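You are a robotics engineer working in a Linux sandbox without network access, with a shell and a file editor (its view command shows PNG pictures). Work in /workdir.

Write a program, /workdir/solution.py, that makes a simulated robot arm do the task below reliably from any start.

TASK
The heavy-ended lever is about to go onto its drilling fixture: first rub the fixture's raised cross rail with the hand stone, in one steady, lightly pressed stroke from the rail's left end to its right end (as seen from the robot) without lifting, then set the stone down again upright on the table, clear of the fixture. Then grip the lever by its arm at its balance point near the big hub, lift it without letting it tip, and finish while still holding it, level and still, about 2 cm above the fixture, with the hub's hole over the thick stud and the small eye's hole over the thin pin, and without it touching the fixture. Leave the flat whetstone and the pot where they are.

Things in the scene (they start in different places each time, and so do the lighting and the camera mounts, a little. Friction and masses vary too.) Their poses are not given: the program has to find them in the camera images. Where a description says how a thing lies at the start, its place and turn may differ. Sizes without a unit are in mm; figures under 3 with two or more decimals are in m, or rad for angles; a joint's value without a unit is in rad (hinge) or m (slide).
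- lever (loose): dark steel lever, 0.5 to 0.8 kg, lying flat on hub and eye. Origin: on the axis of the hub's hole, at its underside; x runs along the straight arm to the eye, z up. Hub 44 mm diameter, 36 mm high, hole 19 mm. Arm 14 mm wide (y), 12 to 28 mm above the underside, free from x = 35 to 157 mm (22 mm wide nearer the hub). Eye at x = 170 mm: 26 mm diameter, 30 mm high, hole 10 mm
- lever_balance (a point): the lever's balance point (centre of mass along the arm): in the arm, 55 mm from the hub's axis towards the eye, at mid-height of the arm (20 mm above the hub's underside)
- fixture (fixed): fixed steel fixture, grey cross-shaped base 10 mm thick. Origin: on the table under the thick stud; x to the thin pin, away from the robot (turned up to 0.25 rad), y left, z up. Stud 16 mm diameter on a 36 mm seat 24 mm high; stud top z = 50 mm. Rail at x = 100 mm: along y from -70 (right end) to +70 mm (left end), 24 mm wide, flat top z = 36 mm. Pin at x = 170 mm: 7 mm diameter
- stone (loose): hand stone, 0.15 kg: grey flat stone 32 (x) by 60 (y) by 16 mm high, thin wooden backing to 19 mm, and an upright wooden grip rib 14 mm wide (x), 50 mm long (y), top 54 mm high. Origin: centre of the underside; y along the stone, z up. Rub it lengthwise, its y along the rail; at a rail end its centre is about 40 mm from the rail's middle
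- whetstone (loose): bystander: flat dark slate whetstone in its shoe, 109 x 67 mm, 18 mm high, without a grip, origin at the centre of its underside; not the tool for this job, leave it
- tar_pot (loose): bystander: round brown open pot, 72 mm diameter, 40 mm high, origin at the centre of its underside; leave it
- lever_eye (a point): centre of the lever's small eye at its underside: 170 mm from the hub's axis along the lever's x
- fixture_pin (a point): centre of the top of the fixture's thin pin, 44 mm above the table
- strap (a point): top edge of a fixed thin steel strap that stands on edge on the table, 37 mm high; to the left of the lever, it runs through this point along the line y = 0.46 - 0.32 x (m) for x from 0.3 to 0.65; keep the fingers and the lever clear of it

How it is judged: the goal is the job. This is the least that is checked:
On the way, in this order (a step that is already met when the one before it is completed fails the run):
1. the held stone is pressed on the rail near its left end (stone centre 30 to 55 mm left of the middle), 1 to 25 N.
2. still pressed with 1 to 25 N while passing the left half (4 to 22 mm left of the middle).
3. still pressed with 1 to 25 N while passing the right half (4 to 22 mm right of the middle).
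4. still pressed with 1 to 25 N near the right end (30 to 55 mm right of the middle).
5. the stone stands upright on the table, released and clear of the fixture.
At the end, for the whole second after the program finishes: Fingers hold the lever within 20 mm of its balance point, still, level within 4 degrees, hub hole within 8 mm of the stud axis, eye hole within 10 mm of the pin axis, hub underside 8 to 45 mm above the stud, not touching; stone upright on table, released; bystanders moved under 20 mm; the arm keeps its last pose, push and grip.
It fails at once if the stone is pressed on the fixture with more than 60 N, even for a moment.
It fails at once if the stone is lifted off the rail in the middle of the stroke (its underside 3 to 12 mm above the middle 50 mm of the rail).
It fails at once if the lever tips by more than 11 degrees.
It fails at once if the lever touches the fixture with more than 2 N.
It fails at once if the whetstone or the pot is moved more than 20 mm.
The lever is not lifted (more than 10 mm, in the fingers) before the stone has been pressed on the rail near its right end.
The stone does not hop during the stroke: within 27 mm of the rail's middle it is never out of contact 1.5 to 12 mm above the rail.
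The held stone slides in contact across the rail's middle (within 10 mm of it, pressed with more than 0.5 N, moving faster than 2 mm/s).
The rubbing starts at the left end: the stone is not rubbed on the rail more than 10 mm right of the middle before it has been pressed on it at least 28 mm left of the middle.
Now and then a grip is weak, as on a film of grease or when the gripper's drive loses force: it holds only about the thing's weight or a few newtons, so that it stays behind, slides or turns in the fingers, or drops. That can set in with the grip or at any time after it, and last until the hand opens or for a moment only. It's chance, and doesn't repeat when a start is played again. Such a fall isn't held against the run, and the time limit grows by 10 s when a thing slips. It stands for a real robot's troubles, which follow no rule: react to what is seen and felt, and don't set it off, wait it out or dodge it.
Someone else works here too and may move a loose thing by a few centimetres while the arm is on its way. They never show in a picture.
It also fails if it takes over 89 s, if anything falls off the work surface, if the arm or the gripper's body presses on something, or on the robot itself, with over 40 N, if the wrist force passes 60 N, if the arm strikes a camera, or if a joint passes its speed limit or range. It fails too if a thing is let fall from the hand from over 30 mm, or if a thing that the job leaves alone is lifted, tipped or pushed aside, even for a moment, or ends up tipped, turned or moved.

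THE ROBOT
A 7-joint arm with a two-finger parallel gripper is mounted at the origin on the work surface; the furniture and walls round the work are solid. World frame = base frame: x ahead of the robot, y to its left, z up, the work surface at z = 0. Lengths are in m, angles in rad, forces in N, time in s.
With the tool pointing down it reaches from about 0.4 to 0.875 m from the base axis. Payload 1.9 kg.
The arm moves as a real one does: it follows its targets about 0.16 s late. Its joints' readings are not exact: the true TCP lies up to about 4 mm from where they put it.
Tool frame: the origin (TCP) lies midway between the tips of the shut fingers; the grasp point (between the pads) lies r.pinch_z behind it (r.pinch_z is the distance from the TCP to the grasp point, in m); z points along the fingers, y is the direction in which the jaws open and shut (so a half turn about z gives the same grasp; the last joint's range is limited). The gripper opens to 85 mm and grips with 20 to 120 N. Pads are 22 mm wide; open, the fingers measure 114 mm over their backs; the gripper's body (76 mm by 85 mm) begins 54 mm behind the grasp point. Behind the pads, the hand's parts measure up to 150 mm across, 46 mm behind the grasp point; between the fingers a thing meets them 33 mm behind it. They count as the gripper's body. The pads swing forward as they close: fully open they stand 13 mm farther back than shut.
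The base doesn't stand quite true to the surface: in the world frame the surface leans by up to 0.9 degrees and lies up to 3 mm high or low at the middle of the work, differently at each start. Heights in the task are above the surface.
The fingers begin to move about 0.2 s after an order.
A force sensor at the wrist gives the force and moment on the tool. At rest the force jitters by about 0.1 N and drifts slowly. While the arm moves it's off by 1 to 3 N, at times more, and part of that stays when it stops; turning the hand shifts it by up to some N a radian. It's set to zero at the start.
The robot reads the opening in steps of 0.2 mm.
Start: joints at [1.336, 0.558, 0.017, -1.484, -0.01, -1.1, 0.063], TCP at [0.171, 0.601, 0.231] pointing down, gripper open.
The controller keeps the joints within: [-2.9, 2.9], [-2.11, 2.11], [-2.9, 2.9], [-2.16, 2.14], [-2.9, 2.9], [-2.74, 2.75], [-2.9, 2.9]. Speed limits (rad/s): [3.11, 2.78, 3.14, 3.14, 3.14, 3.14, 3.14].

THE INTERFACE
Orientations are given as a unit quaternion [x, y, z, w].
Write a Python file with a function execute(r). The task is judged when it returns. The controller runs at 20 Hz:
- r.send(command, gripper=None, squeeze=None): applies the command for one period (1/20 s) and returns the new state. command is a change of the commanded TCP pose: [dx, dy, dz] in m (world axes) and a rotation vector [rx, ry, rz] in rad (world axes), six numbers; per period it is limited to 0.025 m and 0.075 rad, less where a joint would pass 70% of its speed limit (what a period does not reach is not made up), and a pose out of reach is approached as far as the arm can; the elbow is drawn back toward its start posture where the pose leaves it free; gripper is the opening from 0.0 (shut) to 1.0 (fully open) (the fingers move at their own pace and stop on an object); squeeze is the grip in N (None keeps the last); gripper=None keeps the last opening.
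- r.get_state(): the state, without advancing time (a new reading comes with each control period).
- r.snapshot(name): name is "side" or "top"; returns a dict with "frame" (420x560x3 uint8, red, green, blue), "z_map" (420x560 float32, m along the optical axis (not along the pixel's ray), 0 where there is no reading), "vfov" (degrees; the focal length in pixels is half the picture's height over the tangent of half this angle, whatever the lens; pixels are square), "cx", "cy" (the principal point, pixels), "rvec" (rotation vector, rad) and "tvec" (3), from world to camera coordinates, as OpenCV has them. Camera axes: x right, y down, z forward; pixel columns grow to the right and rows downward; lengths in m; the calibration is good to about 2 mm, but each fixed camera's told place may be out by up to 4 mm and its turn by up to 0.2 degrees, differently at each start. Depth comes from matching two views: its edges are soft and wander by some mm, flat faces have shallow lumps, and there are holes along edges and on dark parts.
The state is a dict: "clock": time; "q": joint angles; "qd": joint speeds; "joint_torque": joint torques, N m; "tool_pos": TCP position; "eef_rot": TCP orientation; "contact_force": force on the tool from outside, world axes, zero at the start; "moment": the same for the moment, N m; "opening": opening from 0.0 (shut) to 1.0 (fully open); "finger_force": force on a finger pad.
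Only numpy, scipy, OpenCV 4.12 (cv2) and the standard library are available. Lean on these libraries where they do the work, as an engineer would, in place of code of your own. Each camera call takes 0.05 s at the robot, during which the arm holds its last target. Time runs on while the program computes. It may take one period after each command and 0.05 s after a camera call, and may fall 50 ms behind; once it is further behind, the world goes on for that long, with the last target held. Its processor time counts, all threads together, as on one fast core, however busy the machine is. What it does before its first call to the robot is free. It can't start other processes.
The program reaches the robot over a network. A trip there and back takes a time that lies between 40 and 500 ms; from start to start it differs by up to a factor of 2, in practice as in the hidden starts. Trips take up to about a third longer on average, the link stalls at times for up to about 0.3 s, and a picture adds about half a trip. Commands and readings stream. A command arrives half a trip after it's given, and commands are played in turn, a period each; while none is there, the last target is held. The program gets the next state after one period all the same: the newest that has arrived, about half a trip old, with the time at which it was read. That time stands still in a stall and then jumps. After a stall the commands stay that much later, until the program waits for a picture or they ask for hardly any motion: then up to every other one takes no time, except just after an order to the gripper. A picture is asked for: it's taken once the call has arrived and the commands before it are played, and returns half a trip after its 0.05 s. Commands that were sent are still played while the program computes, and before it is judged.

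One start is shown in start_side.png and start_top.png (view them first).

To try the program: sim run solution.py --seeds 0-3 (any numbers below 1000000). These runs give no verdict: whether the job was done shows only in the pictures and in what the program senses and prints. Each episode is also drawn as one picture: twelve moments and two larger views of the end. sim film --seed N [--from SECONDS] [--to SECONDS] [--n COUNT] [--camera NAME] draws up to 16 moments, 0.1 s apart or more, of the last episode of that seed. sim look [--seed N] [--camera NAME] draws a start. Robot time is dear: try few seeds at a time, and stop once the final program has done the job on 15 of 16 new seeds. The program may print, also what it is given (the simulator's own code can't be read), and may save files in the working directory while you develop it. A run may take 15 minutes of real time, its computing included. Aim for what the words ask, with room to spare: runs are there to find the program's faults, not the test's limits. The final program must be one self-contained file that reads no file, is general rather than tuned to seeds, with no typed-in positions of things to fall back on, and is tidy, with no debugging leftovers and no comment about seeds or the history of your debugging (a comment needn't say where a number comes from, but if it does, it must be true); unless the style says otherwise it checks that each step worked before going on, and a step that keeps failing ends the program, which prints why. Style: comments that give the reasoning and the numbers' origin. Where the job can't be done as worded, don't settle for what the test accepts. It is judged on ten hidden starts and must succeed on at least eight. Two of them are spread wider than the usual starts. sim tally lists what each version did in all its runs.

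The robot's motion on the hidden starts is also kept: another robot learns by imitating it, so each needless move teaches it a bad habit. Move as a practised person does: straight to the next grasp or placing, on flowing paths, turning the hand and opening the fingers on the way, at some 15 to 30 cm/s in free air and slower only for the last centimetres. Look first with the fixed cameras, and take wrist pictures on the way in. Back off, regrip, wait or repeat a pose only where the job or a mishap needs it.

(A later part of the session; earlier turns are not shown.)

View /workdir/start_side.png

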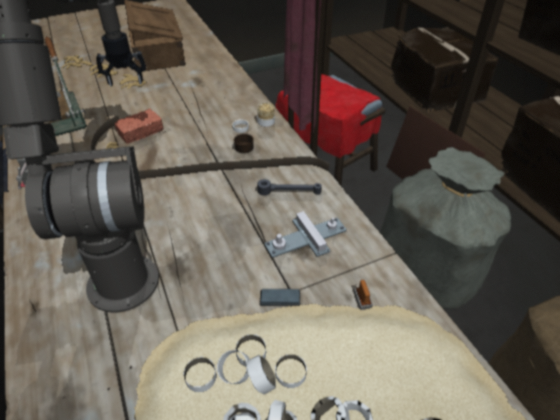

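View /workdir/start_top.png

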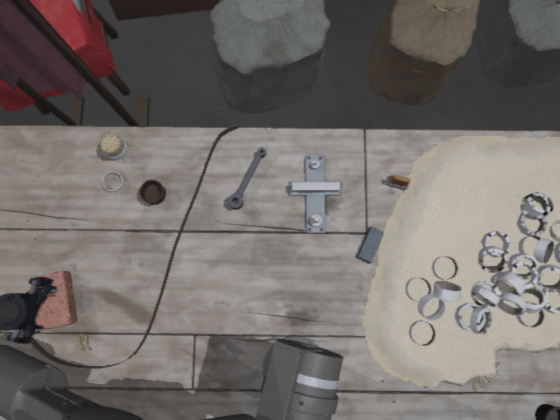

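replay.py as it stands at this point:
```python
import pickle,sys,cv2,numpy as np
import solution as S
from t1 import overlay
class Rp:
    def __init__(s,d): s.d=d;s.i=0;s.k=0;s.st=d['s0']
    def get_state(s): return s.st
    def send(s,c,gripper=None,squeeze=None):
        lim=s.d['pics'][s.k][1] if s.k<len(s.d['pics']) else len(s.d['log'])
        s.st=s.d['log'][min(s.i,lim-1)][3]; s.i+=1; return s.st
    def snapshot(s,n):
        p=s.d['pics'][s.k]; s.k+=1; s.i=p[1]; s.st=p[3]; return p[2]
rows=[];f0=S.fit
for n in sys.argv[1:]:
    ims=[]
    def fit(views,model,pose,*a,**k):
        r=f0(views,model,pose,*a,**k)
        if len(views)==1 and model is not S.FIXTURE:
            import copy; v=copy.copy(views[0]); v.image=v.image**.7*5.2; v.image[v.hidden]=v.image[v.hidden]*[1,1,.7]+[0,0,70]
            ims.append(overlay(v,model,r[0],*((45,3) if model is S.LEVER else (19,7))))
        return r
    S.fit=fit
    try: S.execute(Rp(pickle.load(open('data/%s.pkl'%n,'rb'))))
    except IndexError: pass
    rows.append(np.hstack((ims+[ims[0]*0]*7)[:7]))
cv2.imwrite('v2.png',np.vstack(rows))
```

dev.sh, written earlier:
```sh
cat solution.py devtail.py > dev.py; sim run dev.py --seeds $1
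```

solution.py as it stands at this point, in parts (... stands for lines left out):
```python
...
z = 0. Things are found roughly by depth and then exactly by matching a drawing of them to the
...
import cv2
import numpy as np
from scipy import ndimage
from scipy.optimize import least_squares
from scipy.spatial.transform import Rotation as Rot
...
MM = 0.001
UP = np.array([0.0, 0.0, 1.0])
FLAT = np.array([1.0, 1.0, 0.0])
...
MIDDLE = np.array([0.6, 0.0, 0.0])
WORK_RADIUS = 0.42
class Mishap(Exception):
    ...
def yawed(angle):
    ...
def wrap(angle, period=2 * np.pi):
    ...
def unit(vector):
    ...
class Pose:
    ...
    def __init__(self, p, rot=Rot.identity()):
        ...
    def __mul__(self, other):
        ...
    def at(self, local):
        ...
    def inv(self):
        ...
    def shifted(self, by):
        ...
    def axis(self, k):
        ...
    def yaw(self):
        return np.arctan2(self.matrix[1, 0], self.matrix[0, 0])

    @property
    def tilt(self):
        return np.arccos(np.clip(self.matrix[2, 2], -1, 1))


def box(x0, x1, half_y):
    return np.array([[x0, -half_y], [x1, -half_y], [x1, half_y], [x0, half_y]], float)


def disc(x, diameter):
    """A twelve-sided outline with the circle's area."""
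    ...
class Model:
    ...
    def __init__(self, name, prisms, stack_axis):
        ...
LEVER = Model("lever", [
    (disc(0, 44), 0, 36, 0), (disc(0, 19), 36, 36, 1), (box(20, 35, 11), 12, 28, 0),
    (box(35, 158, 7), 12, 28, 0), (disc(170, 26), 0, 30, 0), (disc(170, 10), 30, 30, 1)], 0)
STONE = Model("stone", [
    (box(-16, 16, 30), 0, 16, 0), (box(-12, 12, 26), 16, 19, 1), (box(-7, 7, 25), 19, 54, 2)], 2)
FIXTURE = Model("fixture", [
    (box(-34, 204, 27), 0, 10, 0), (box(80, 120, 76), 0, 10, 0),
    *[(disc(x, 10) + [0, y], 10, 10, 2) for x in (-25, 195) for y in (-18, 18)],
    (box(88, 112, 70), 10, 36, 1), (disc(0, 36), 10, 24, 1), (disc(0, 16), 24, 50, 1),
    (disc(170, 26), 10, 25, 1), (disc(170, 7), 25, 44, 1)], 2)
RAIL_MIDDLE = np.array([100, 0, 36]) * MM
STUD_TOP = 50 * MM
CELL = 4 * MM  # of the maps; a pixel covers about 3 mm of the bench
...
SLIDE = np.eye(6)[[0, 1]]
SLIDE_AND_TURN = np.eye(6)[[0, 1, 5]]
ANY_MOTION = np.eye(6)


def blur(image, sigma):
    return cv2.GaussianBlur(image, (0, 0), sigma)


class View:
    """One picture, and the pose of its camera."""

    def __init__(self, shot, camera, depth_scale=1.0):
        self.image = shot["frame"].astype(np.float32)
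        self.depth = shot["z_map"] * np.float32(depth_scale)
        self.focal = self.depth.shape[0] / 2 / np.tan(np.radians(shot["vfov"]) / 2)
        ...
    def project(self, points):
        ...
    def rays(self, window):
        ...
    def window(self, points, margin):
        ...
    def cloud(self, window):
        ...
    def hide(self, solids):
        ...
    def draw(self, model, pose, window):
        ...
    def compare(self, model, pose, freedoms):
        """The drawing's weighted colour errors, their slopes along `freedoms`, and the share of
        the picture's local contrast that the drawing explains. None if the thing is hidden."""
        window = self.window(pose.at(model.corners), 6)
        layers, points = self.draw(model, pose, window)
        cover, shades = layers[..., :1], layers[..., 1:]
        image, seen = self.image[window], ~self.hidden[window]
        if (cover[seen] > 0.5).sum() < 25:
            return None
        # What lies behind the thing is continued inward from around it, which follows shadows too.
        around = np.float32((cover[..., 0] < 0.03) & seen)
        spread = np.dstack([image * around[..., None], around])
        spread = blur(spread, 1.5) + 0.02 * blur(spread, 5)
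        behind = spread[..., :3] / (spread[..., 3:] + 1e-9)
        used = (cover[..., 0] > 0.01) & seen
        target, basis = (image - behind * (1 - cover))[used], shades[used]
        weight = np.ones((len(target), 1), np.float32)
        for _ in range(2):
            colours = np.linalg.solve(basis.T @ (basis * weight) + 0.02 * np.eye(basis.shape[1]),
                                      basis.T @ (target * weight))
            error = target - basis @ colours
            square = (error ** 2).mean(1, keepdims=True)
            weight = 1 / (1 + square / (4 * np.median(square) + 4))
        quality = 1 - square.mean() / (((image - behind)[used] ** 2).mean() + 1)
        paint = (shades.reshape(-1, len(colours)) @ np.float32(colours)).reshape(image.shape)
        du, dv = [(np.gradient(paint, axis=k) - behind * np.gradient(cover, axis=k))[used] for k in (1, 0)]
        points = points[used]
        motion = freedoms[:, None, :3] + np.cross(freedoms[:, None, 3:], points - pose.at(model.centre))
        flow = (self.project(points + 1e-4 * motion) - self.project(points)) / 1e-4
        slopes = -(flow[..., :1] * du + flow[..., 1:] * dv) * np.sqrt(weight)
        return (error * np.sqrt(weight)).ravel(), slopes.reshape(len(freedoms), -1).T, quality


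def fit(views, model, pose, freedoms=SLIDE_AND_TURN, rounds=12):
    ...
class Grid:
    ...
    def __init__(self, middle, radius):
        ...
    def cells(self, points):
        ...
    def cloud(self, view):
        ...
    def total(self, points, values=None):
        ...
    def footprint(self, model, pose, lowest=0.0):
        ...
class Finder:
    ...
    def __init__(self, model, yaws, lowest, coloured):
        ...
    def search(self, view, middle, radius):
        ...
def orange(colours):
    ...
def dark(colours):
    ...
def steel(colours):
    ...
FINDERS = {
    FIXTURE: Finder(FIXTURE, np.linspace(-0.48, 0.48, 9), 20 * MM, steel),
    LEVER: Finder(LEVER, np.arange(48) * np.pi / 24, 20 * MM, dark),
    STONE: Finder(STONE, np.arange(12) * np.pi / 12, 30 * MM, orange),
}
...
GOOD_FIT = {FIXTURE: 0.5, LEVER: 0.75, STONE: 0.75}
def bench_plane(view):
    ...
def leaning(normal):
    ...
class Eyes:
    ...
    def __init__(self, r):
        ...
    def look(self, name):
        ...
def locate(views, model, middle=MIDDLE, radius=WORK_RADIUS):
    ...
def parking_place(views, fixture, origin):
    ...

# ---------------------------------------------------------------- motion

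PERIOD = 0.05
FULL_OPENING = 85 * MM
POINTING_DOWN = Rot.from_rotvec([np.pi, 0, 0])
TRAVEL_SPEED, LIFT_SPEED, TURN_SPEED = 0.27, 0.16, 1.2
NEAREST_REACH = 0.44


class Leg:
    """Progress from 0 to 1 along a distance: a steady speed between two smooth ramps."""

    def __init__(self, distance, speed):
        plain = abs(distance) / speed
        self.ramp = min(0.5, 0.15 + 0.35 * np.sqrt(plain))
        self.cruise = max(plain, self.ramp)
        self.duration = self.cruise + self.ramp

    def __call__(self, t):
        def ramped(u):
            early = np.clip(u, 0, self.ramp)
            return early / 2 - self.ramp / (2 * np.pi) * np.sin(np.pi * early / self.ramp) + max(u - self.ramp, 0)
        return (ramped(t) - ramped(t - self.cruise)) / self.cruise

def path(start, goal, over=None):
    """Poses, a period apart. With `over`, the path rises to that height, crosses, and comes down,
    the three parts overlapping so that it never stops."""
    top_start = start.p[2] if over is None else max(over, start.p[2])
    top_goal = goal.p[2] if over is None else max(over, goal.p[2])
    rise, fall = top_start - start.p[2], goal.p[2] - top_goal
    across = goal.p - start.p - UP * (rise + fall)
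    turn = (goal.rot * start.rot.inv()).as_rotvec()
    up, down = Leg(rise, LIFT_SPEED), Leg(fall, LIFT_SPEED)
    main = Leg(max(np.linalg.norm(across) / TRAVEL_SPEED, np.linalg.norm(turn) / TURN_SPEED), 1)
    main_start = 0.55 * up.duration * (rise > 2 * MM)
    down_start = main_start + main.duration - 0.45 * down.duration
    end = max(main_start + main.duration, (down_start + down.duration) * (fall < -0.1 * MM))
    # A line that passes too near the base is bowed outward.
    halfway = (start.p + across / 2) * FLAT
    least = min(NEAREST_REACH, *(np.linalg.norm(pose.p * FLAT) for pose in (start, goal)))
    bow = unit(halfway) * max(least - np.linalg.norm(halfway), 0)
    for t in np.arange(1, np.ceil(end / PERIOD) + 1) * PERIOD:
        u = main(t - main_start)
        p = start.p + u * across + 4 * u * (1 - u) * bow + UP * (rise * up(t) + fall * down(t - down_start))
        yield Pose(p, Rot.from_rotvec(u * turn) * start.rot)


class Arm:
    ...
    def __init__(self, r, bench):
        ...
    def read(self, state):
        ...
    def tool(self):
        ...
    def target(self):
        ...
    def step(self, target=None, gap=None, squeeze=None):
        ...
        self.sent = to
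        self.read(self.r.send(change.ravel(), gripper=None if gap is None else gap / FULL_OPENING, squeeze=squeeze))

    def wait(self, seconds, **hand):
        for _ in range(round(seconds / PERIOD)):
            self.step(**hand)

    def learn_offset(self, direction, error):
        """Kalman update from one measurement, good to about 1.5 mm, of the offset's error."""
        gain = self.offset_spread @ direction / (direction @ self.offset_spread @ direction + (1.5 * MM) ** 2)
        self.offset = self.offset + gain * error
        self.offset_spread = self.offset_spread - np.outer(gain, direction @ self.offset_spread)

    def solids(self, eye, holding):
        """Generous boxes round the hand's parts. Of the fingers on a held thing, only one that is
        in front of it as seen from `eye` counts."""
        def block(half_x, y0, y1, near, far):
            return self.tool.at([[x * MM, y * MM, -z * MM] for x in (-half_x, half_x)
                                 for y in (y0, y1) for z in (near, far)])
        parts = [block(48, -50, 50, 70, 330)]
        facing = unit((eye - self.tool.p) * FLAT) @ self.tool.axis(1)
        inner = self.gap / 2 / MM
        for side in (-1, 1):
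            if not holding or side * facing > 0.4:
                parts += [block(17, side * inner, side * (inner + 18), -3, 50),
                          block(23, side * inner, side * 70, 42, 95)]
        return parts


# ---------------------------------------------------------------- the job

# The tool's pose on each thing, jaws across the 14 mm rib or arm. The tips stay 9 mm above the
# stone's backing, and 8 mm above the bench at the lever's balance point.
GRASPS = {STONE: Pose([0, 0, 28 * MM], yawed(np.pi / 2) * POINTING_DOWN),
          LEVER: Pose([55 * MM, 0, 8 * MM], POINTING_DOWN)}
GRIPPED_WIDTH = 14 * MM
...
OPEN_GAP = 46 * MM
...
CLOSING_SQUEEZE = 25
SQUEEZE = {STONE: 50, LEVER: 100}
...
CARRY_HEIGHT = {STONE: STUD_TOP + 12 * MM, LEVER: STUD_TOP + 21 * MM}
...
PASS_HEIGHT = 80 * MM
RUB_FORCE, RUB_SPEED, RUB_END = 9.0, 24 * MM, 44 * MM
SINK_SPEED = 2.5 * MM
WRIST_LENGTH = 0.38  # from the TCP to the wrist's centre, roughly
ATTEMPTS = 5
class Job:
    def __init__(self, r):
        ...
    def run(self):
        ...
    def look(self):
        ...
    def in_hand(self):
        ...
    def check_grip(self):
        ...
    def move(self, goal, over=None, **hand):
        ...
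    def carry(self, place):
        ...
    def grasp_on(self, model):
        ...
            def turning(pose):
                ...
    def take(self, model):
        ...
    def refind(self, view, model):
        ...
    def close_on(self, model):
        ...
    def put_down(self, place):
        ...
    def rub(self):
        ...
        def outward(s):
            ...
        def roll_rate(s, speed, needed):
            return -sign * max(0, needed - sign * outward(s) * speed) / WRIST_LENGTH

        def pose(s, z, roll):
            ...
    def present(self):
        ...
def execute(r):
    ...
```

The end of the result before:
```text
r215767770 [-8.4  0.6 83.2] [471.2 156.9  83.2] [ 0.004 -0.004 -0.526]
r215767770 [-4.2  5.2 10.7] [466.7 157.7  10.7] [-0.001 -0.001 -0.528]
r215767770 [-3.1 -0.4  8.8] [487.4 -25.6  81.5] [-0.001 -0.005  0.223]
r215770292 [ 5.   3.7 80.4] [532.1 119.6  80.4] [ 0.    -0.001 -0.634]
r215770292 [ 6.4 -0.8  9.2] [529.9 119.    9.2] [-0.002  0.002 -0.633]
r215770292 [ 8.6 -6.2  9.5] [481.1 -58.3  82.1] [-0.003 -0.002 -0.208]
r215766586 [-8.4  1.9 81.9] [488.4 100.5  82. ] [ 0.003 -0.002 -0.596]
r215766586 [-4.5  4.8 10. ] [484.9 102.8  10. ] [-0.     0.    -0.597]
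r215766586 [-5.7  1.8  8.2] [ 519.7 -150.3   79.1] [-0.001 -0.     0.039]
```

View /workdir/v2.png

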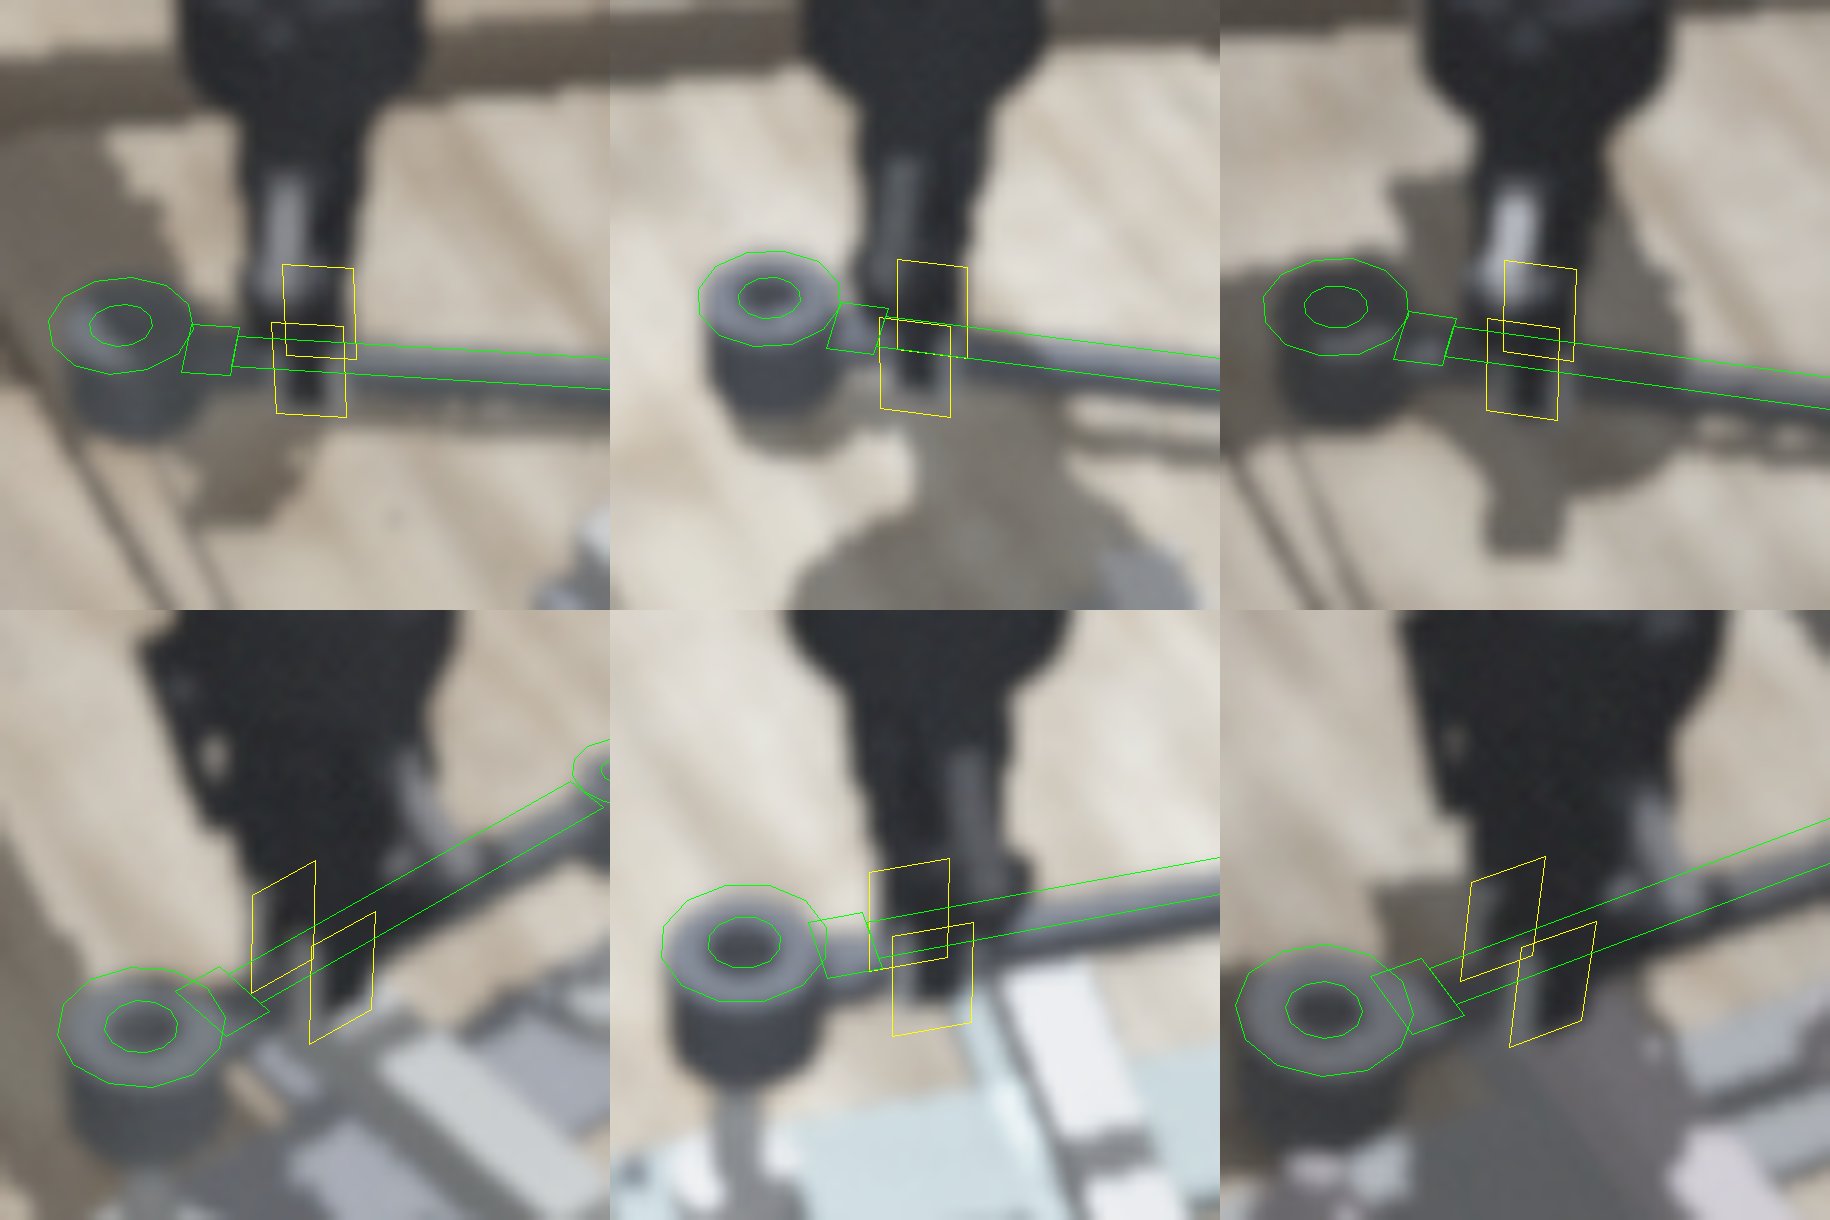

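```bash
cd /workdir; python3 - <<'E'
s=open('solution.py').read()
s=s.replace("return -sign * max(0, needed","return sign * max(0, needed")
s=s.replace("image, seen = self.image[window], ~self.hidden[window]","image, seen = FEAT[model.name](self.image[window]), ~self.hidden[window]")
s=s.replace("class View:",'''def feat(gamma, wg, wc):
    def f(im):
        lin = (im / 160) ** gamma * (160 / gamma)
        if wc == 0:
            return lin
        tot = im.sum(-1) + 20
        return np.dstack([wg * lin.mean(-1), wc * 300 * (im[..., 0] - im[..., 2]) / tot, wc * 300 * (im[..., 0] - im[..., 1]) / tot])
    return f
FEAT = {"lever": feat(1, 1, 0), "fixture": feat(1, 1, 0), "stone": feat(1, 0.15, 1)}


class View:''')
open('solution.py','w').write(s)
E
cat > t4.py <<'E'
import pickle,glob,numpy as np,solution as S
np.set_printoptions(linewidth=200,suppress=True)
class R0:
    def __init__(s,d): s.d=d
    def snapshot(s,n): return s.d[n][0] if n in s.d else s.d['pics'][n=='side'][2]
D=[pickle.load(open(f,'rb')) for f in sorted(glob.glob('data/a*.pkl'))]
E=[S.Eyes(R0(d)) for d in D]
for m in (S.FIXTURE,S.LEVER,S.STONE):
  P=[e.fixture if m is S.FIXTURE else S.locate(e.first,m) for e in E]
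  old=S.FEAT[m.name]
  for g,wg,wc in ((1,1,0),(1.6,1,0),(2.2,1,0),(1,1,1),(1,.5,1),(2.2,.5,1),(1,.25,1),(1,.1,1),(1,0,1)):
    S.FEAT[m.name]=S.feat(g,wg,wc); r=[]
    for e,p in zip(E,P):
        (a,qa),(b,qb)=[S.fit([v],m,p) for v in e.first]
        r.append([*(b.at(m.centre)-a.at(m.centre))[:2]*1e3,S.wrap(a.yaw-b.yaw)*100,*(a.at(m.centre)-p.at(m.centre))[:2]*1e3,qa,qb])
    print(m.name,g,wg,wc,'mean',np.mean(r,0).round(2),'sd',np.std(r,0)[:3].round(2),'minq',np.min(r,0)[5:].round(2))
  S.FEAT[m.name]=old
E
export OMP_NUM_THREADS=1 OPENBLAS_NUM_THREADS=1; python3 t4.py; python3 replay.py r215767770 r215770292 r215766586 | grep -E "stone|rail"
```

View /workdir/v2.png

```text
fixture 1 1 0 mean [ 0.   -0.   -0.1   0.    0.02  0.83  0.92] sd [0.07 0.05 0.31] minq [0.68 0.83]
fixture 1.6 1 0 mean [ 0.09  0.02 -0.08  0.03  0.04  0.84  0.93] sd [0.14 0.07 0.34] minq [0.7  0.86]
fixture 2.2 1 0 mean [ 0.18  0.04 -0.09  0.05  0.06  0.85  0.93] sd [0.18 0.08 0.36] minq [0.72 0.88]
fixture 1 1 1 mean [ 0.01  0.07 -0.07  0.02 -0.03  0.85  0.93] sd [0.07 0.04 0.33] minq [0.72 0.85]
fixture 1 0.5 1 mean [ 0.02  0.2  -0.02  0.09 -0.14  0.91  0.96] sd [0.14 0.15 0.34] minq [0.83 0.91]
fixture 2.2 0.5 1 mean [ 0.25  0.33 -0.02  0.14 -0.13  0.92  0.96] sd [0.2  0.27 0.35] minq [0.85 0.93]
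fixture 1 0.25 1 mean [ 0.09  0.38 -0.01  0.22 -0.31  0.96  0.98] sd [0.2  0.4  0.32] minq [0.93 0.96]
fixture 1 0.1 1 mean [ 0.15  0.51  0.03  0.48 -0.5   0.99  0.99] sd [0.29 0.85 0.37] minq [0.98 0.98]
fixture 1 0 1 mean [ 0.18  0.56  0.03  0.74 -0.57  0.99  0.99] sd [0.4  1.1  0.41] minq [0.99 0.98]
lever 1 1 0 mean [-0.65 -0.    0.23  0.28 -0.05  0.94  0.95] sd [0.8  2.29 0.32] minq [0.89 0.9 ]
lever 1.6 1 0 mean [-0.76 -0.49  0.11  0.2  -0.11  0.95  0.96] sd [0.8  1.47 0.32] minq [0.92 0.9 ]
lever 2.2 1 0 mean [-0.65 -0.53 -0.    0.15 -0.13  0.96  0.96] sd [0.88 1.21 0.35] minq [0.94 0.9 ]
lever 1 1 1 mean [-0.76 -0.1   0.3   0.19 -0.21  0.94  0.95] sd [0.87 2.6  0.38] minq [0.9 0.9]
lever 1 0.5 1 mean [-0.96 -0.66  0.31 -0.1  -0.43  0.94  0.94] sd [1.06 2.93 0.28] minq [0.9 0.9]
lever 2.2 0.5 1 mean [-1.23 -2.07  0.09 -0.32 -0.49  0.96  0.94] sd [0.68 1.31 0.32] minq [0.94 0.88]
lever 1 0.25 1 mean [-1.73 -2.37  0.31 -0.49 -0.74  0.94  0.92] sd [0.81 1.5  0.34] minq [0.92 0.87]
lever 1 0.1 1 mean [-1.81 -2.52  0.39 -0.82 -1.04  0.95  0.91] sd [1.16 1.94 0.41] minq [0.92 0.87]
lever 1 0 1 mean [-1.83 -2.54  0.4  -0.93 -1.11  0.96  0.9 ] sd [1.32 2.09 0.55] minq [0.92 0.85]
stone 1 1 0 mean [ 0.1  -0.84 -0.74  0.85  0.7   0.96  0.98] sd [1.01 0.91 3.02] minq [0.89 0.95]
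stone 1.6 1 0 mean [ 0.28 -0.56 -0.74  0.82  0.66  0.96  0.98] sd [0.98 0.8  3.01] minq [0.88 0.95]
stone 2.2 1 0 mean [ 0.37 -0.37 -0.71  0.83  0.64  0.96  0.98] sd [0.95 0.8  2.7 ] minq [0.88 0.96]
stone 1 1 1 mean [-0.22 -1.52  0.17  0.68  0.86  0.97  0.97] sd [0.83 0.98 2.18] minq [0.93 0.95]
stone 1 0.5 1 mean [-0.49 -2.39  0.41  0.47  1.14  0.97  0.97] sd [0.91 1.13 1.61] minq [0.95 0.95]
stone 2.2 0.5 1 mean [-0.5  -2.66  0.65  0.22  1.31  0.97  0.97] sd [0.97 1.19 1.19] minq [0.97 0.95]
stone 1 0.25 1 mean [-0.41 -3.12  0.51  0.1   1.46  0.98  0.97] sd [1.09 1.33 1.33] minq [0.97 0.95]
stone 1 0.1 1 mean [-0.38 -3.43  0.59 -0.08  1.65  0.98  0.97] sd [1.07 1.37 1.17] minq [0.97 0.95]
stone 1 0 1 mean [-0.32 -3.49  0.48 -0.12  1.7   0.98  0.97] sd [1.04 1.41 1.26] minq [0.97 0.95]
refind stone [-1.4 -2.5 -0. ] 0.023
grip stone [ 3.1 -3.1 -0. ] 0.92 28.3
rail [-0.7 -0.2  0. ] 0.99 rho 0.26 roll -0.033
refind stone [ 13.6 -10.5   0. ] -0.032
grip stone [ 4.6 -2.2 -0. ] 0.95 26.7
rail [-3.   3.8  0. ] 0.91 rho -0.08 roll 0.077
refind stone [-11.6  21.6   0. ] -0.016
grip stone [4.9 1.7 0. ] 0.83 27.0
rail [-1.3 -3.8  0. ] 0.85 rho 0.3 roll -0.031
```

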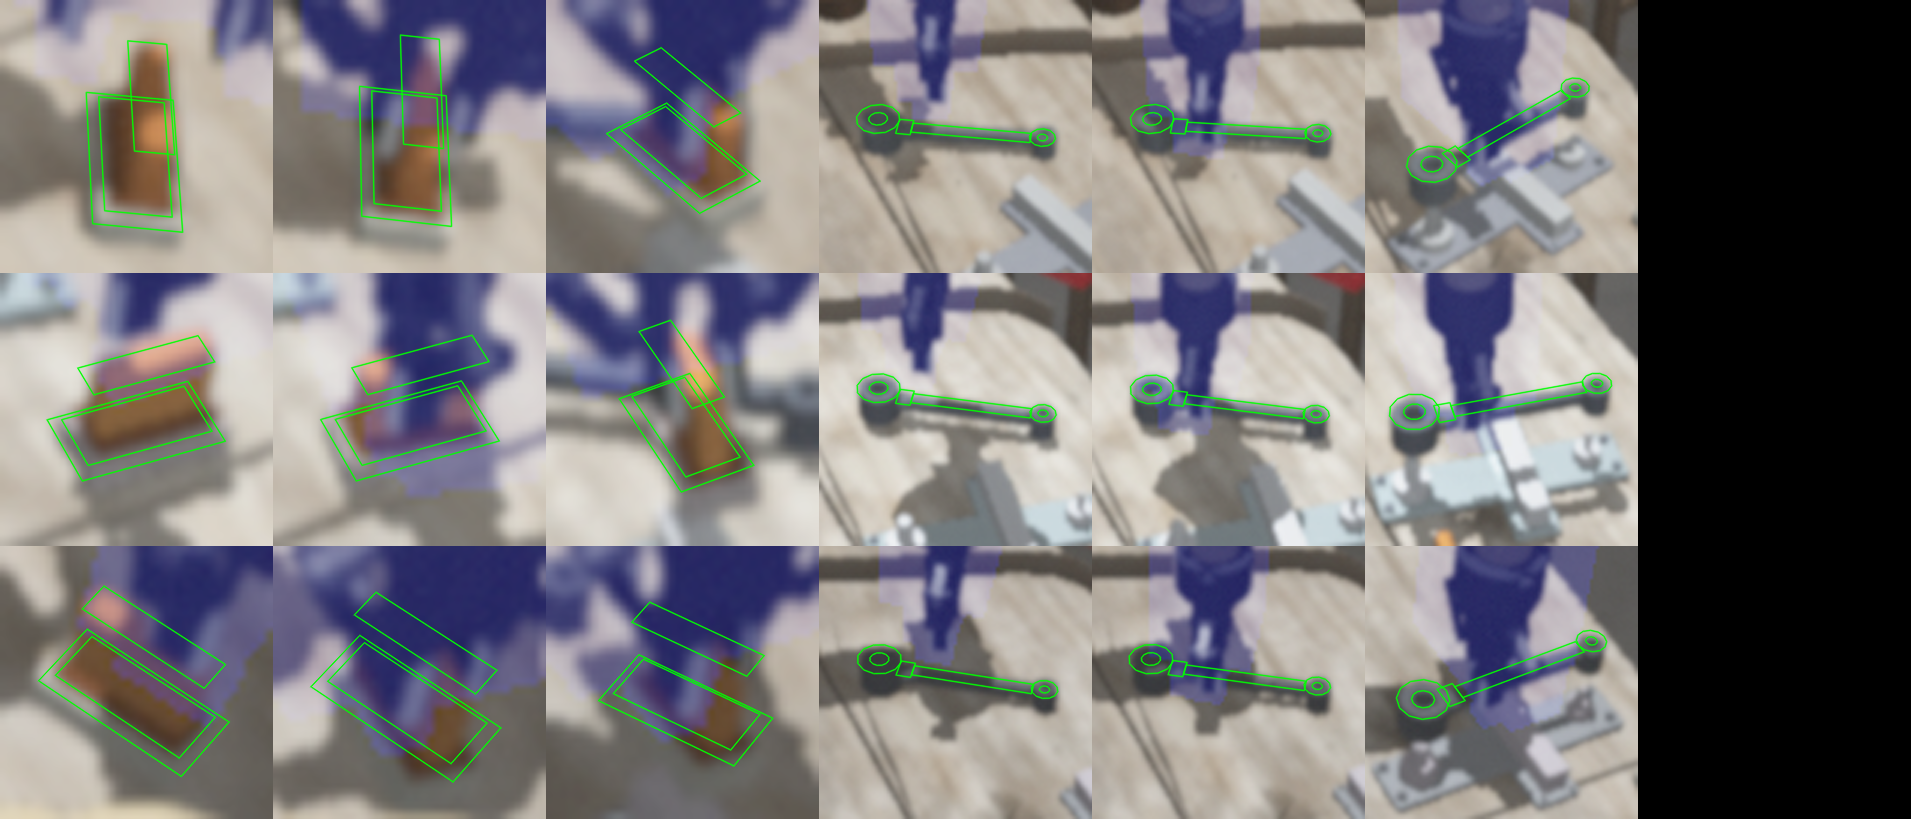

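```bash
cd /workdir; python3 - <<'E'
s=open('solution.py').read()
a=s.index("def feat(");b=s.index("class View:")
s=s[:a]+'''def linear_light(image):
    """The lens blurs light, not grey levels; comparing light keeps dark things their true size."""
    return 73 * (image / 160) ** 2.2


def mostly_hue(image):
    """Colour with little of the brightness: there the wooden rib stands out even in the hand's shadow."""
    red, green, blue = np.moveaxis(image, -1, 0)
    scale = 300 / (red + green + blue + 20)
    return np.dstack([0.3 * linear_light(image).mean(-1), scale * (red - blue), scale * (red - green)])


'''+s[b:]
s=s.replace("image, seen = FEAT[model.name](self.image[window]), ~self.hidden[window]","image, seen = (mostly_hue if model is STONE else linear_light)(self.image[window]), ~self.hidden[window]")
s=s.replace("down_start = main_start + main.duration - 0.45 * down.duration","down_start = max(main_start + main.duration - 0.45 * down.duration, 0)")
a=s.index("    def learn_offset");b=s.index("    def solids")
s=s[:a]+'''    def learn_offset(self, direction, error, noise):
        """Kalman update from one measurement of the offset's error along a direction. The offset
        changes a little with the arm's posture, so earlier measurements lose some weight."""
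        spread = self.offset_spread + np.diag(FLAT) * (1.5 * MM) ** 2
        gain = spread @ direction / (direction @ spread @ direction + noise ** 2)
        self.offset = self.offset + gain * error
        self.offset_spread = spread - np.outer(gain, direction @ spread)

'''+s[b:]
a=s.index("# ---------------------------------------------------------------- the job")
s=s[:a]+'''class Stroke:
    """The stone's way along the rail: s from the middle to the right, z above the rail, and roll.

    The arm is stiff (about 16 N per mm) and its joints have much dry friction. If the shoulder or
    the elbow sticks or reverses in contact, the force jumps by tens of N. So the wrist must move
    steadily toward or away from the base all the while. Where the rail's own slant does not
    bring that about, a slow roll of the hand, a degree or two in all, makes up the rest."""

    def __init__(self, middle, right):
        self.middle, self.right = middle, right
        self.tangent = unit(np.cross(UP, middle.p))
        self.sign = 1 if self.outward(0) > -0.03 else -1
        # Sinking turns the shoulder as reaching out does, so landing inward takes more reach.
        self.landing_reach = 6 * MM if self.sign > 0 else 10 * MM
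        self.s, self.z = -59 * MM, LANDING_HEIGHT
        # The roll starts back far enough to pass through level halfway along the rail. Before the
        # slow sinking comes about 1.3 s of it: the quick descent, and the arm's delay.
        landing = self.roll_rate(self.s, LANDING_SPEED, self.landing_reach) * (self.z / SINK_SPEED + 1.3)
        rates = [self.roll_rate(s, RUB_SPEED, RUB_REACH) for s in np.linspace(-RUB_END, RUB_END, 9)]
        self.roll = -landing - np.mean(rates) * RUB_END / RUB_SPEED

    def outward(self, s):
        """The share of the stroke's speed that points away from the base."""
        return self.right @ unit((self.middle.p + self.right * s) * FLAT)

    def roll_rate(self, s, speed, reach):
        return self.sign * max(0, reach - self.sign * self.outward(s) * speed) / WRIST_LENGTH

    def advance(self, speed, reach):
        self.s += speed * PERIOD
        self.roll += self.roll_rate(self.s, speed, reach) * PERIOD

    def pose(self, higher=0.0):
        return Pose(self.middle.p + self.right * self.s + UP * (self.z + higher),
                    Rot.from_rotvec(self.tangent * self.roll) * self.middle.rot)


# ---------------------------------------------------------------- the job

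# The tool's pose on each thing, jaws across the 14 mm rib or arm. The tips stay 9 mm above the
# stone's backing, and 8 mm above the bench at the lever's balance point.
GRASPS = {STONE: Pose([0, 0, 28 * MM], yawed(np.pi / 2) * POINTING_DOWN),
          LEVER: Pose([55 * MM, 0, 8 * MM], POINTING_DOWN)}
GRIPPED_WIDTH = 14 * MM
# 16 mm of room on each side of the rib or arm, and still narrow enough to keep off the strap.
OPEN_GAP = 46 * MM
# Closing drives the pads forward and so presses the thing on the bench, with about 0.4 of the
# squeeze. So the fingers close gently and squeeze fully only with the lift.
CLOSING_SQUEEZE = 25
SQUEEZE = {STONE: 50, LEVER: 100}
# From these heights the open fingers clear everything and do not hide the thing from the side camera.
HOVER_HEIGHT = {STONE: 105 * MM, LEVER: 78 * MM}
# The stone's underside clears the stud by 12 mm. The lever travels at its last height, 2 cm above it.
CARRY_HEIGHT = {STONE: STUD_TOP + 12 * MM, LEVER: STUD_TOP + 20 * MM}
TOUCH_FORCE = 2.5  # above the sensor's noise in slow motion
ATTEMPTS = 6


class Job:
    def __init__(self, r):
        self.eyes = Eyes(r)
        self.fixture = self.eyes.fixture
        self.arm = Arm(r, self.eyes.bench)
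        self.poses = {model: locate(self.eyes.first, model) for model in (STONE, LEVER)}
        for model, pose in self.poses.items():
            if pose is None:
                raise Mishap(f"the {model.name} is not to be seen")
        self.origin = self.poses[STONE]
        self.views = self.eyes.first
        self.held = self.grip_reading = self.grip_pose = None
        self.rubbed = self.parked = False

    def run(self):
        if not self.parked:
            self.take(STONE)
            if not self.rubbed:
                self.rub()
            self.put_down(parking_place(self.views, self.fixture, self.origin), over=RAIL_MIDDLE[2] + 12 * MM)
            self.parked = True
        self.take(LEVER)
        self.present()

    def recover(self):
        pass

    # -- looking and moving

    def look(self):
        """A side picture without the hand. Asking for it also lets the queued commands finish."""
        view = self.eyes.look("side")
        self.arm.read(self.eyes.r.get_state())
        view.hide(self.arm.solids(view.camera.p, self.held is not None))
        return view

    def in_hand(self):
        """The held thing's pose in the tool frame. The jaws centre and align it; along them and
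        in depth it lies as it was seen to lie when they closed."""
        nominal = GRASPS[self.held].inv()
        seen = self.grip_reading.shifted(self.arm.offset).inv().at(self.grip_pose.at(GRASPS[self.held].p))
        return nominal.shifted(seen * [1, 0, 1])

    def check_grip(self):
        if self.held and self.arm.gap < GRIPPED_WIDTH / 2:
            raise Mishap(f"the {self.held.name} has left the fingers")

    def move(self, goal, over=None, **hand):
        for pose in path(self.arm.target, goal, over):
            self.arm.step(pose, **hand)
            self.check_grip()

    def carry(self, place, over=None):
        """Bring the held thing to `place`, its underside at the height `over` on the way."""
        goal = place * self.in_hand().inv()
        over = CARRY_HEIGHT[self.held] if over is None else over
        self.move(goal, over + goal.p[2] - place.p[2], squeeze=SQUEEZE[self.held])

    # -- picking up and putting down

    def grasp_on(self, model):
        """The tool's pose for the thing. The stone is the same after a half turn: it is taken in
        the way that needs the least turning, from here to the rail and on to the lever."""
        def turning(pose):
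            yaw = (pose * GRASPS[STONE]).yaw
            on_rail = yaw + wrap(self.fixture.yaw + np.pi / 2 - yaw, np.pi)
            return np.abs(np.diff([self.arm.target.yaw, yaw, on_rail, self.poses[LEVER].yaw])).sum()

        if model is STONE:
            self.poses[STONE] = min(self.poses[STONE], self.poses[STONE] * HALF_TURN, key=turning)
        return self.poses[model] * GRASPS[model]

    def take(self, model):
        # Someone may move the thing meanwhile, so it is looked at again from just above it.
        grasp = self.grasp_on(model)
        hover = HOVER_HEIGHT[model] + self.poses[model].p[2]
        self.move(grasp.shifted(UP * (hover - grasp.p[2])), hover, gap=OPEN_GAP)
        view = self.look()
        self.find_again(view, model)
        self.move(self.grasp_on(model), hover)
        self.close_on(model)

    def find_again(self, view, model):
        last = self.poses[model]
        pose = locate([view], model, last.at(model.centre), 0.08)
        if pose is None:
            raise Mishap(f"the {model.name} is not where it was")
        if model is STONE and abs(wrap(pose.yaw - last.yaw)) > np.pi / 2:
            pose = pose * HALF_TURN
        print("refind", model.name, np.round((pose.at(model.centre) - last.at(model.centre)) / MM, 1), round(wrap(pose.yaw - last.yaw), 3))
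        # Unless it has moved, the pose that both cameras gave is the better one.
        if np.linalg.norm(pose.at(model.corners) - last.at(model.corners), axis=1).max() > 6 * MM:
            self.poses[model] = pose

    def close_on(self, model):
        arm, start = self.arm, self.arm.target
        # The fingers meet the thing about 0.45 s after the order. By then the hand has begun to
        # rise, so that the stiff arm does not lean on it.
        self.grip_reading = None
        for k in range(40):
            arm.step(start.shifted(UP * 0.2 * MM * min(k, 9)), gap=0.0, squeeze=CLOSING_SQUEEZE)
            if arm.gap < GRIPPED_WIDTH / 2:
                break
            if arm.finger_force > CLOSING_SQUEEZE / 3 and arm.gap < GRIPPED_WIDTH + 2 * MM:
                self.grip_reading = arm.reading
                break
        if self.grip_reading is None:
            raise Mishap(f"the fingers closed to {arm.gap / MM:.0f} mm, not on the {model.name}")
        self.held, self.grip_pose = model, self.poses[model]
        print("grip", model.name, round(arm.reading.p[2] / MM, 1), k)
        if model is LEVER:
            # It is now centred in the jaws at a known height. Where it is seen to lie across them
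            # tells how the joints' readings are out, before any slip can confuse that.
            self.observe(self.look(), 2 * MM)

    def sight(self, view, freedoms=SLIDE):
        """Where the held thing should be, where it is seen to be, and whether that is believed."""
        expected = self.arm.tool * self.in_hand()
        seen, quality = fit([view], self.held, expected, freedoms)
        print("sight", self.held.name, np.round(expected.inv().at(seen.at(GRASPS[self.held].p)) / MM - GRASPS[self.held].p / MM, 1), "tilt", round(np.degrees(seen.tilt), 1), "q", round(quality, 2), "off", np.round(self.arm.offset / MM, 1), "fix", np.round(self.fixture.inv().at(seen.p) / MM, 1))
        return expected, seen, quality > GOOD_FIT[self.held]

    def observe(self, view, noise):
        expected, seen, believed = self.sight(view)
        if believed:
            across = self.arm.tool.axis(1)
            self.arm.learn_offset(across, (seen.p - expected.p) @ across, noise)

    def put_down(self, place, over=None):
        arm, model = self.arm, self.held
        if model is STONE and abs(wrap((arm.target * self.in_hand()).yaw - place.yaw)) > np.pi / 2:
            place = place * HALF_TURN
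        self.carry(place.shifted(UP * 2 * MM), over)
        start, zero = arm.target, arm.push
        depth = 0.0
        while arm.push - zero < TOUCH_FORCE:
            if depth > 15 * MM:
                raise Mishap(f"the {model.name} does not meet the bench")
            depth += SINK_SPEED * PERIOD * arm.fresh
            arm.step(start.shifted(-UP * depth))
            self.check_grip()
        print("down", round(depth / MM, 1), np.round(self.fixture.inv().at(place.p) / MM))
        self.held, self.poses[model] = None, place
        arm.step(arm.target.shifted(UP * 1.5 * MM), gap=OPEN_GAP)
        arm.wait(0.25)

    # -- the stroke

    def rub(self):
        arm = self.arm
        middle = self.fixture * Pose(RAIL_MIDDLE)
        if abs(wrap((arm.target * self.in_hand()).yaw - middle.yaw)) > np.pi / 2:
            middle = middle * HALF_TURN
        stroke = Stroke(middle, -self.fixture.axis(1))
        higher = CARRY_HEIGHT[STONE] - RAIL_MIDDLE[2] - stroke.z
        self.carry(stroke.pose(higher))
        arm.wait(0.15)
        view = self.look()
        self.views = [self.eyes.first[0], view]
        self.observe(view, 2.5 * MM)
        print("rho", round(stroke.outward(0), 2), "roll", round(stroke.roll, 3))
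        zero = arm.push
        tool = self.in_hand().inv()
        aside = arm.target.p - (stroke.pose(higher) * tool).p
        leg = Leg(higher, 0.07)
        for t in np.arange(1, leg.duration / PERIOD + 1) * PERIOD:
            stroke.advance(LANDING_SPEED, stroke.landing_reach)
            arm.step((stroke.pose() * tool).shifted((aside + UP * higher) * (1 - leg(t))))
        while arm.push - zero < TOUCH_FORCE:
            if stroke.z < -8 * MM:
                raise Mishap("the stone does not meet the rail")
            if arm.fresh:
                stroke.advance(LANDING_SPEED * (stroke.s < -40 * MM), stroke.landing_reach)
                stroke.z -= SINK_SPEED * PERIOD
            arm.step(stroke.pose() * tool)
            self.check_grip()
        print("landed", round(stroke.s / MM, 1), round(stroke.z / MM, 1), round(stroke.roll, 3))
        speed, forces = LANDING_SPEED, []
        while stroke.s < RUB_END:
            speed = min(speed + 0.04 * PERIOD, RUB_SPEED, np.sqrt(0.12 * (RUB_END - stroke.s)) + 2 * MM)
            stroke.advance(speed, RUB_REACH)
            if arm.fresh:
                forces.append(arm.push - zero)
                stroke.z += (forces[-1] - RUB_FORCE) * FORCE_GAIN * PERIOD
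            arm.step(stroke.pose() * tool)
            self.check_grip()
        print("stroke", np.round([min(forces[3:]), max(forces), np.mean(forces)], 1), round(stroke.z / MM, 1), round(stroke.roll, 3))
        self.rubbed = True

    # -- the lever

    def present(self):
        arm = self.arm
        place = self.fixture.shifted(UP * CARRY_HEIGHT[LEVER])
        self.carry(place)
        arm.wait(0.3)
        for _ in range(3):
            self.sight(self.look(), np.vstack([SLIDE, [0, 0, 0, *place.axis(1)]]))
            arm.wait(0.2)


def execute(r):
    try:
        Job(r).run()
    except Mishap as mishap:
        print("Stopped:", mishap)
'''
s=s.replace('''NEAREST_REACH = 0.44
''','''NEAREST_REACH = 0.44
WRIST_LENGTH = 0.38  # from the TCP to the wrist's centre, roughly

# The stroke. Its force lies well inside 1 to 25 N, and its ends in the middle of 30 to 55 mm.
RUB_FORCE, RUB_SPEED, RUB_END = 9.0, 24 * MM, 44 * MM
RUB_REACH = 3 * MM  # the least speed of the wrist toward or away from the base
# A touch is known about 0.4 s late: at this speed the overshoot is 1 mm, about the wanted force.
SINK_SPEED = 2.5 * MM
LANDING_HEIGHT, LANDING_SPEED = 4.5 * MM, 5 * MM
# m/s per N. With 16 N per mm the force settles in about 0.8 s, twice the delay.
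FORCE_GAIN = 0.08 * MM
''')
s=s.replace('''def box(x0''','''HALF_TURN = Pose([0, 0, 0], yawed(np.pi))


def box(x0''')
open('solution.py','w').write(s)
E
sh dev.sh 1-4
```

```text
seed 1: ran (29.49 s, 0.15 s of it while the program computed)
  peaks (forces smoothed over 0.04 s; joint_speed as a share of its limit): {'wrist_N': 15.45, 'joint_speed': 0.4}
  printed:
    refind stone [-1.8 -2.5  0. ] -0.005
    grip stone 28.5 12
    sight stone [-3.5  2.1  0.2] tilt 2.6 q 0.99 off [0. 0. 0.] fix [98.1 60.8 64.2]
    rho 0.26 roll -0.043
    landed -43.2 -1.6 0.0
    stroke [ 8.5 14.4  9.9] -1.4 0.001
    down 3.9 [ 188. -120.    0.]
    refind lever [-1.3 -2.4  0. ] -0.022
    grip lever 8.0 11
    sight lever [-0.1 -5.  -0. ] tilt 0.1 q 0.95 off [-2.8 -0.7  0. ] fix [ 38.5 225.7   2.2]
    sight lever [ 2.4  3.9 -0.1] tilt 0.3 q 0.97 off [-2.8 -5.5  0. ] fix [ 3.8  4.4 72.1]
    sight lever [ 2.3  4.1 -0.1] tilt 0.5 q 0.96 off [-2.8 -5.5  0. ] fix [ 3.1  4.  71.3]
    sight lever [ 1.9  3.8 -0.1] tilt 0.4 q 0.97 off [-2.8 -5.5  0. ] fix [ 2.2  3.8 70.4]
    r216065220 end 28.0
seed 2: ran (27.95 s, 0.22 s of it while the program computed)
  peaks (forces smoothed over 0.04 s; joint_speed as a share of its limit): {'wrist_N': 29.51, 'joint_speed': 0.43}; upsets: ['stone was moved 19 mm at 4.0 s']
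  printed:
    refind stone [ 15.7 -10.5  -0. ] -0.004
    grip stone 26.5 11
    sight stone [ 0.7 10.5  0.1] tilt 4.3 q 0.95 off [0. 0. 0.] fix [102.9  69.3  64.3]
    rho -0.08 roll 0.08
    landed -44.7 -0.9 0.012
    stroke [ 3.9 30.7 14.3] 0.8 -0.002
    down 2.0 [   8. -116.    0.]
    refind lever [ 0.   0.8 -0. ] -0.001
    grip lever 7.9 11
    sight lever [-0.2  0.8  0. ] tilt 0.0 q 0.92 off [ 0.6 -0.1  0. ] fix [ 18.3 200.1   1.7]
    sight lever [ 0.7  3.2 -0.2] tilt 0.4 q 0.99 off [0.8 0.5 0. ] fix [ 1.1  3.9 70.3]
    sight lever [ 0.6  3.4 -0.2] tilt 0.5 q 0.99 off [0.8 0.5 0. ] fix [ 0.9  3.6 69.9]
    sight lever [ 0.5  2.9 -0.2] tilt 0.6 q 0.99 off [0.8 0.5 0. ] fix [ 0.8  3.2 69.6]
    r216066962 end 26.4
seed 3: ran (28.69 s, 0.17 s of it while the program computed)
  peaks (forces smoothed over 0.04 s; joint_speed as a share of its limit): {'wrist_N': 14.5, 'joint_speed': 0.41}; upsets: ['stone was moved 25 mm at 4.2 s']
  printed:
    refind stone [-11.5  21.6  -0. ] -0.003
    grip stone 28.7 12
    sight stone [-2.9  1.3  0.1] tilt 2.3 q 0.97 off [0. 0. 0.] fix [97.6 60.1 62.3]
    rho 0.3 roll -0.041
    landed -47.2 0.4 -0.01
    stroke [ 7.2 15.4  9.5] 0.5 -0.01
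    down 3.0 [ 188. -112.    0.]
    refind lever [ 0.  -0.4  0. ] -0.024
    grip lever 7.0 11
    sight lever [-0.7 -7.1 -0. ] tilt 0.0 q 0.96 off [-2.3 -0.1  0. ] fix [-14.4 286.9   2.4]
    sight lever [ 0.5  3.6 -0.3] tilt 0.7 q 0.88 off [-3.3 -6.7  0. ] fix [ 0.6  4.2 69.5]
    sight lever [ 0.6  3.2 -0.3] tilt 0.7 q 0.86 off [-3.3 -6.7  0. ] fix [ 0.8  3.3 69.1]
    sight lever [ 0.6  3.1 -0.3] tilt 0.7 q 0.86 off [-3.3 -6.7  0. ] fix [ 1.   3.3 69. ]
    r216065018 end 27.2
seed 4: ran (29.37 s, 0.16 s of it while the program computed)
  peaks (forces smoothed over 0.04 s; joint_speed as a share of its limit): {'wrist_N': 21.87, 'joint_speed': 0.45}
  printed:
    refind stone [-0.8 -0.6  0. ] -0.01
    grip stone 28.4 12
    sight stone [-5.2  5.1 -0.3] tilt 4.3 q 0.91 off [0. 0. 0.] fix [95.5 63.9 62. ]
    rho -0.11 roll 0.076
    landed -44.7 -0.9 0.009
    stroke [ 8.6 12.  10. ] -0.6 0.001
    down 3.1 [ 192. -116.    0.]
    refind lever [-2.   1.2  0. ] -0.02
    grip lever 7.8 13
    sight lever [-1.4 -4.8 -0. ] tilt 0.0 q 0.96 off [-4.1  0.9  0. ] fix [-84.6 246.7   1.9]
    sight lever [-1.7  1.9  0.1] tilt 0.1 q 0.97 off [-5.5 -3.2  0. ] fix [-1.3  2.5 71.8]
    sight lever [-1.8  1.3  0. ] tilt 0.0 q 0.97 off [-5.5 -3.2  0. ] fix [-1.7  1.5 70.1]
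    sight lever [-1.9  1.3  0. ] tilt 0.1 q 0.97 off [-5.5 -3.2  0. ] fix [-1.7  1.5 70.2]
    r216066720 end 27.9
seed 1 drawn, picture: /workdir/pics/film_21_1.png
seed 2 drawn, picture: /workdir/pics/film_21_2.png
seed 3 drawn, picture: /workdir/pics/film_21_3.png
seed 4 drawn, picture: /workdir/pics/film_21_4.png
4 run
```

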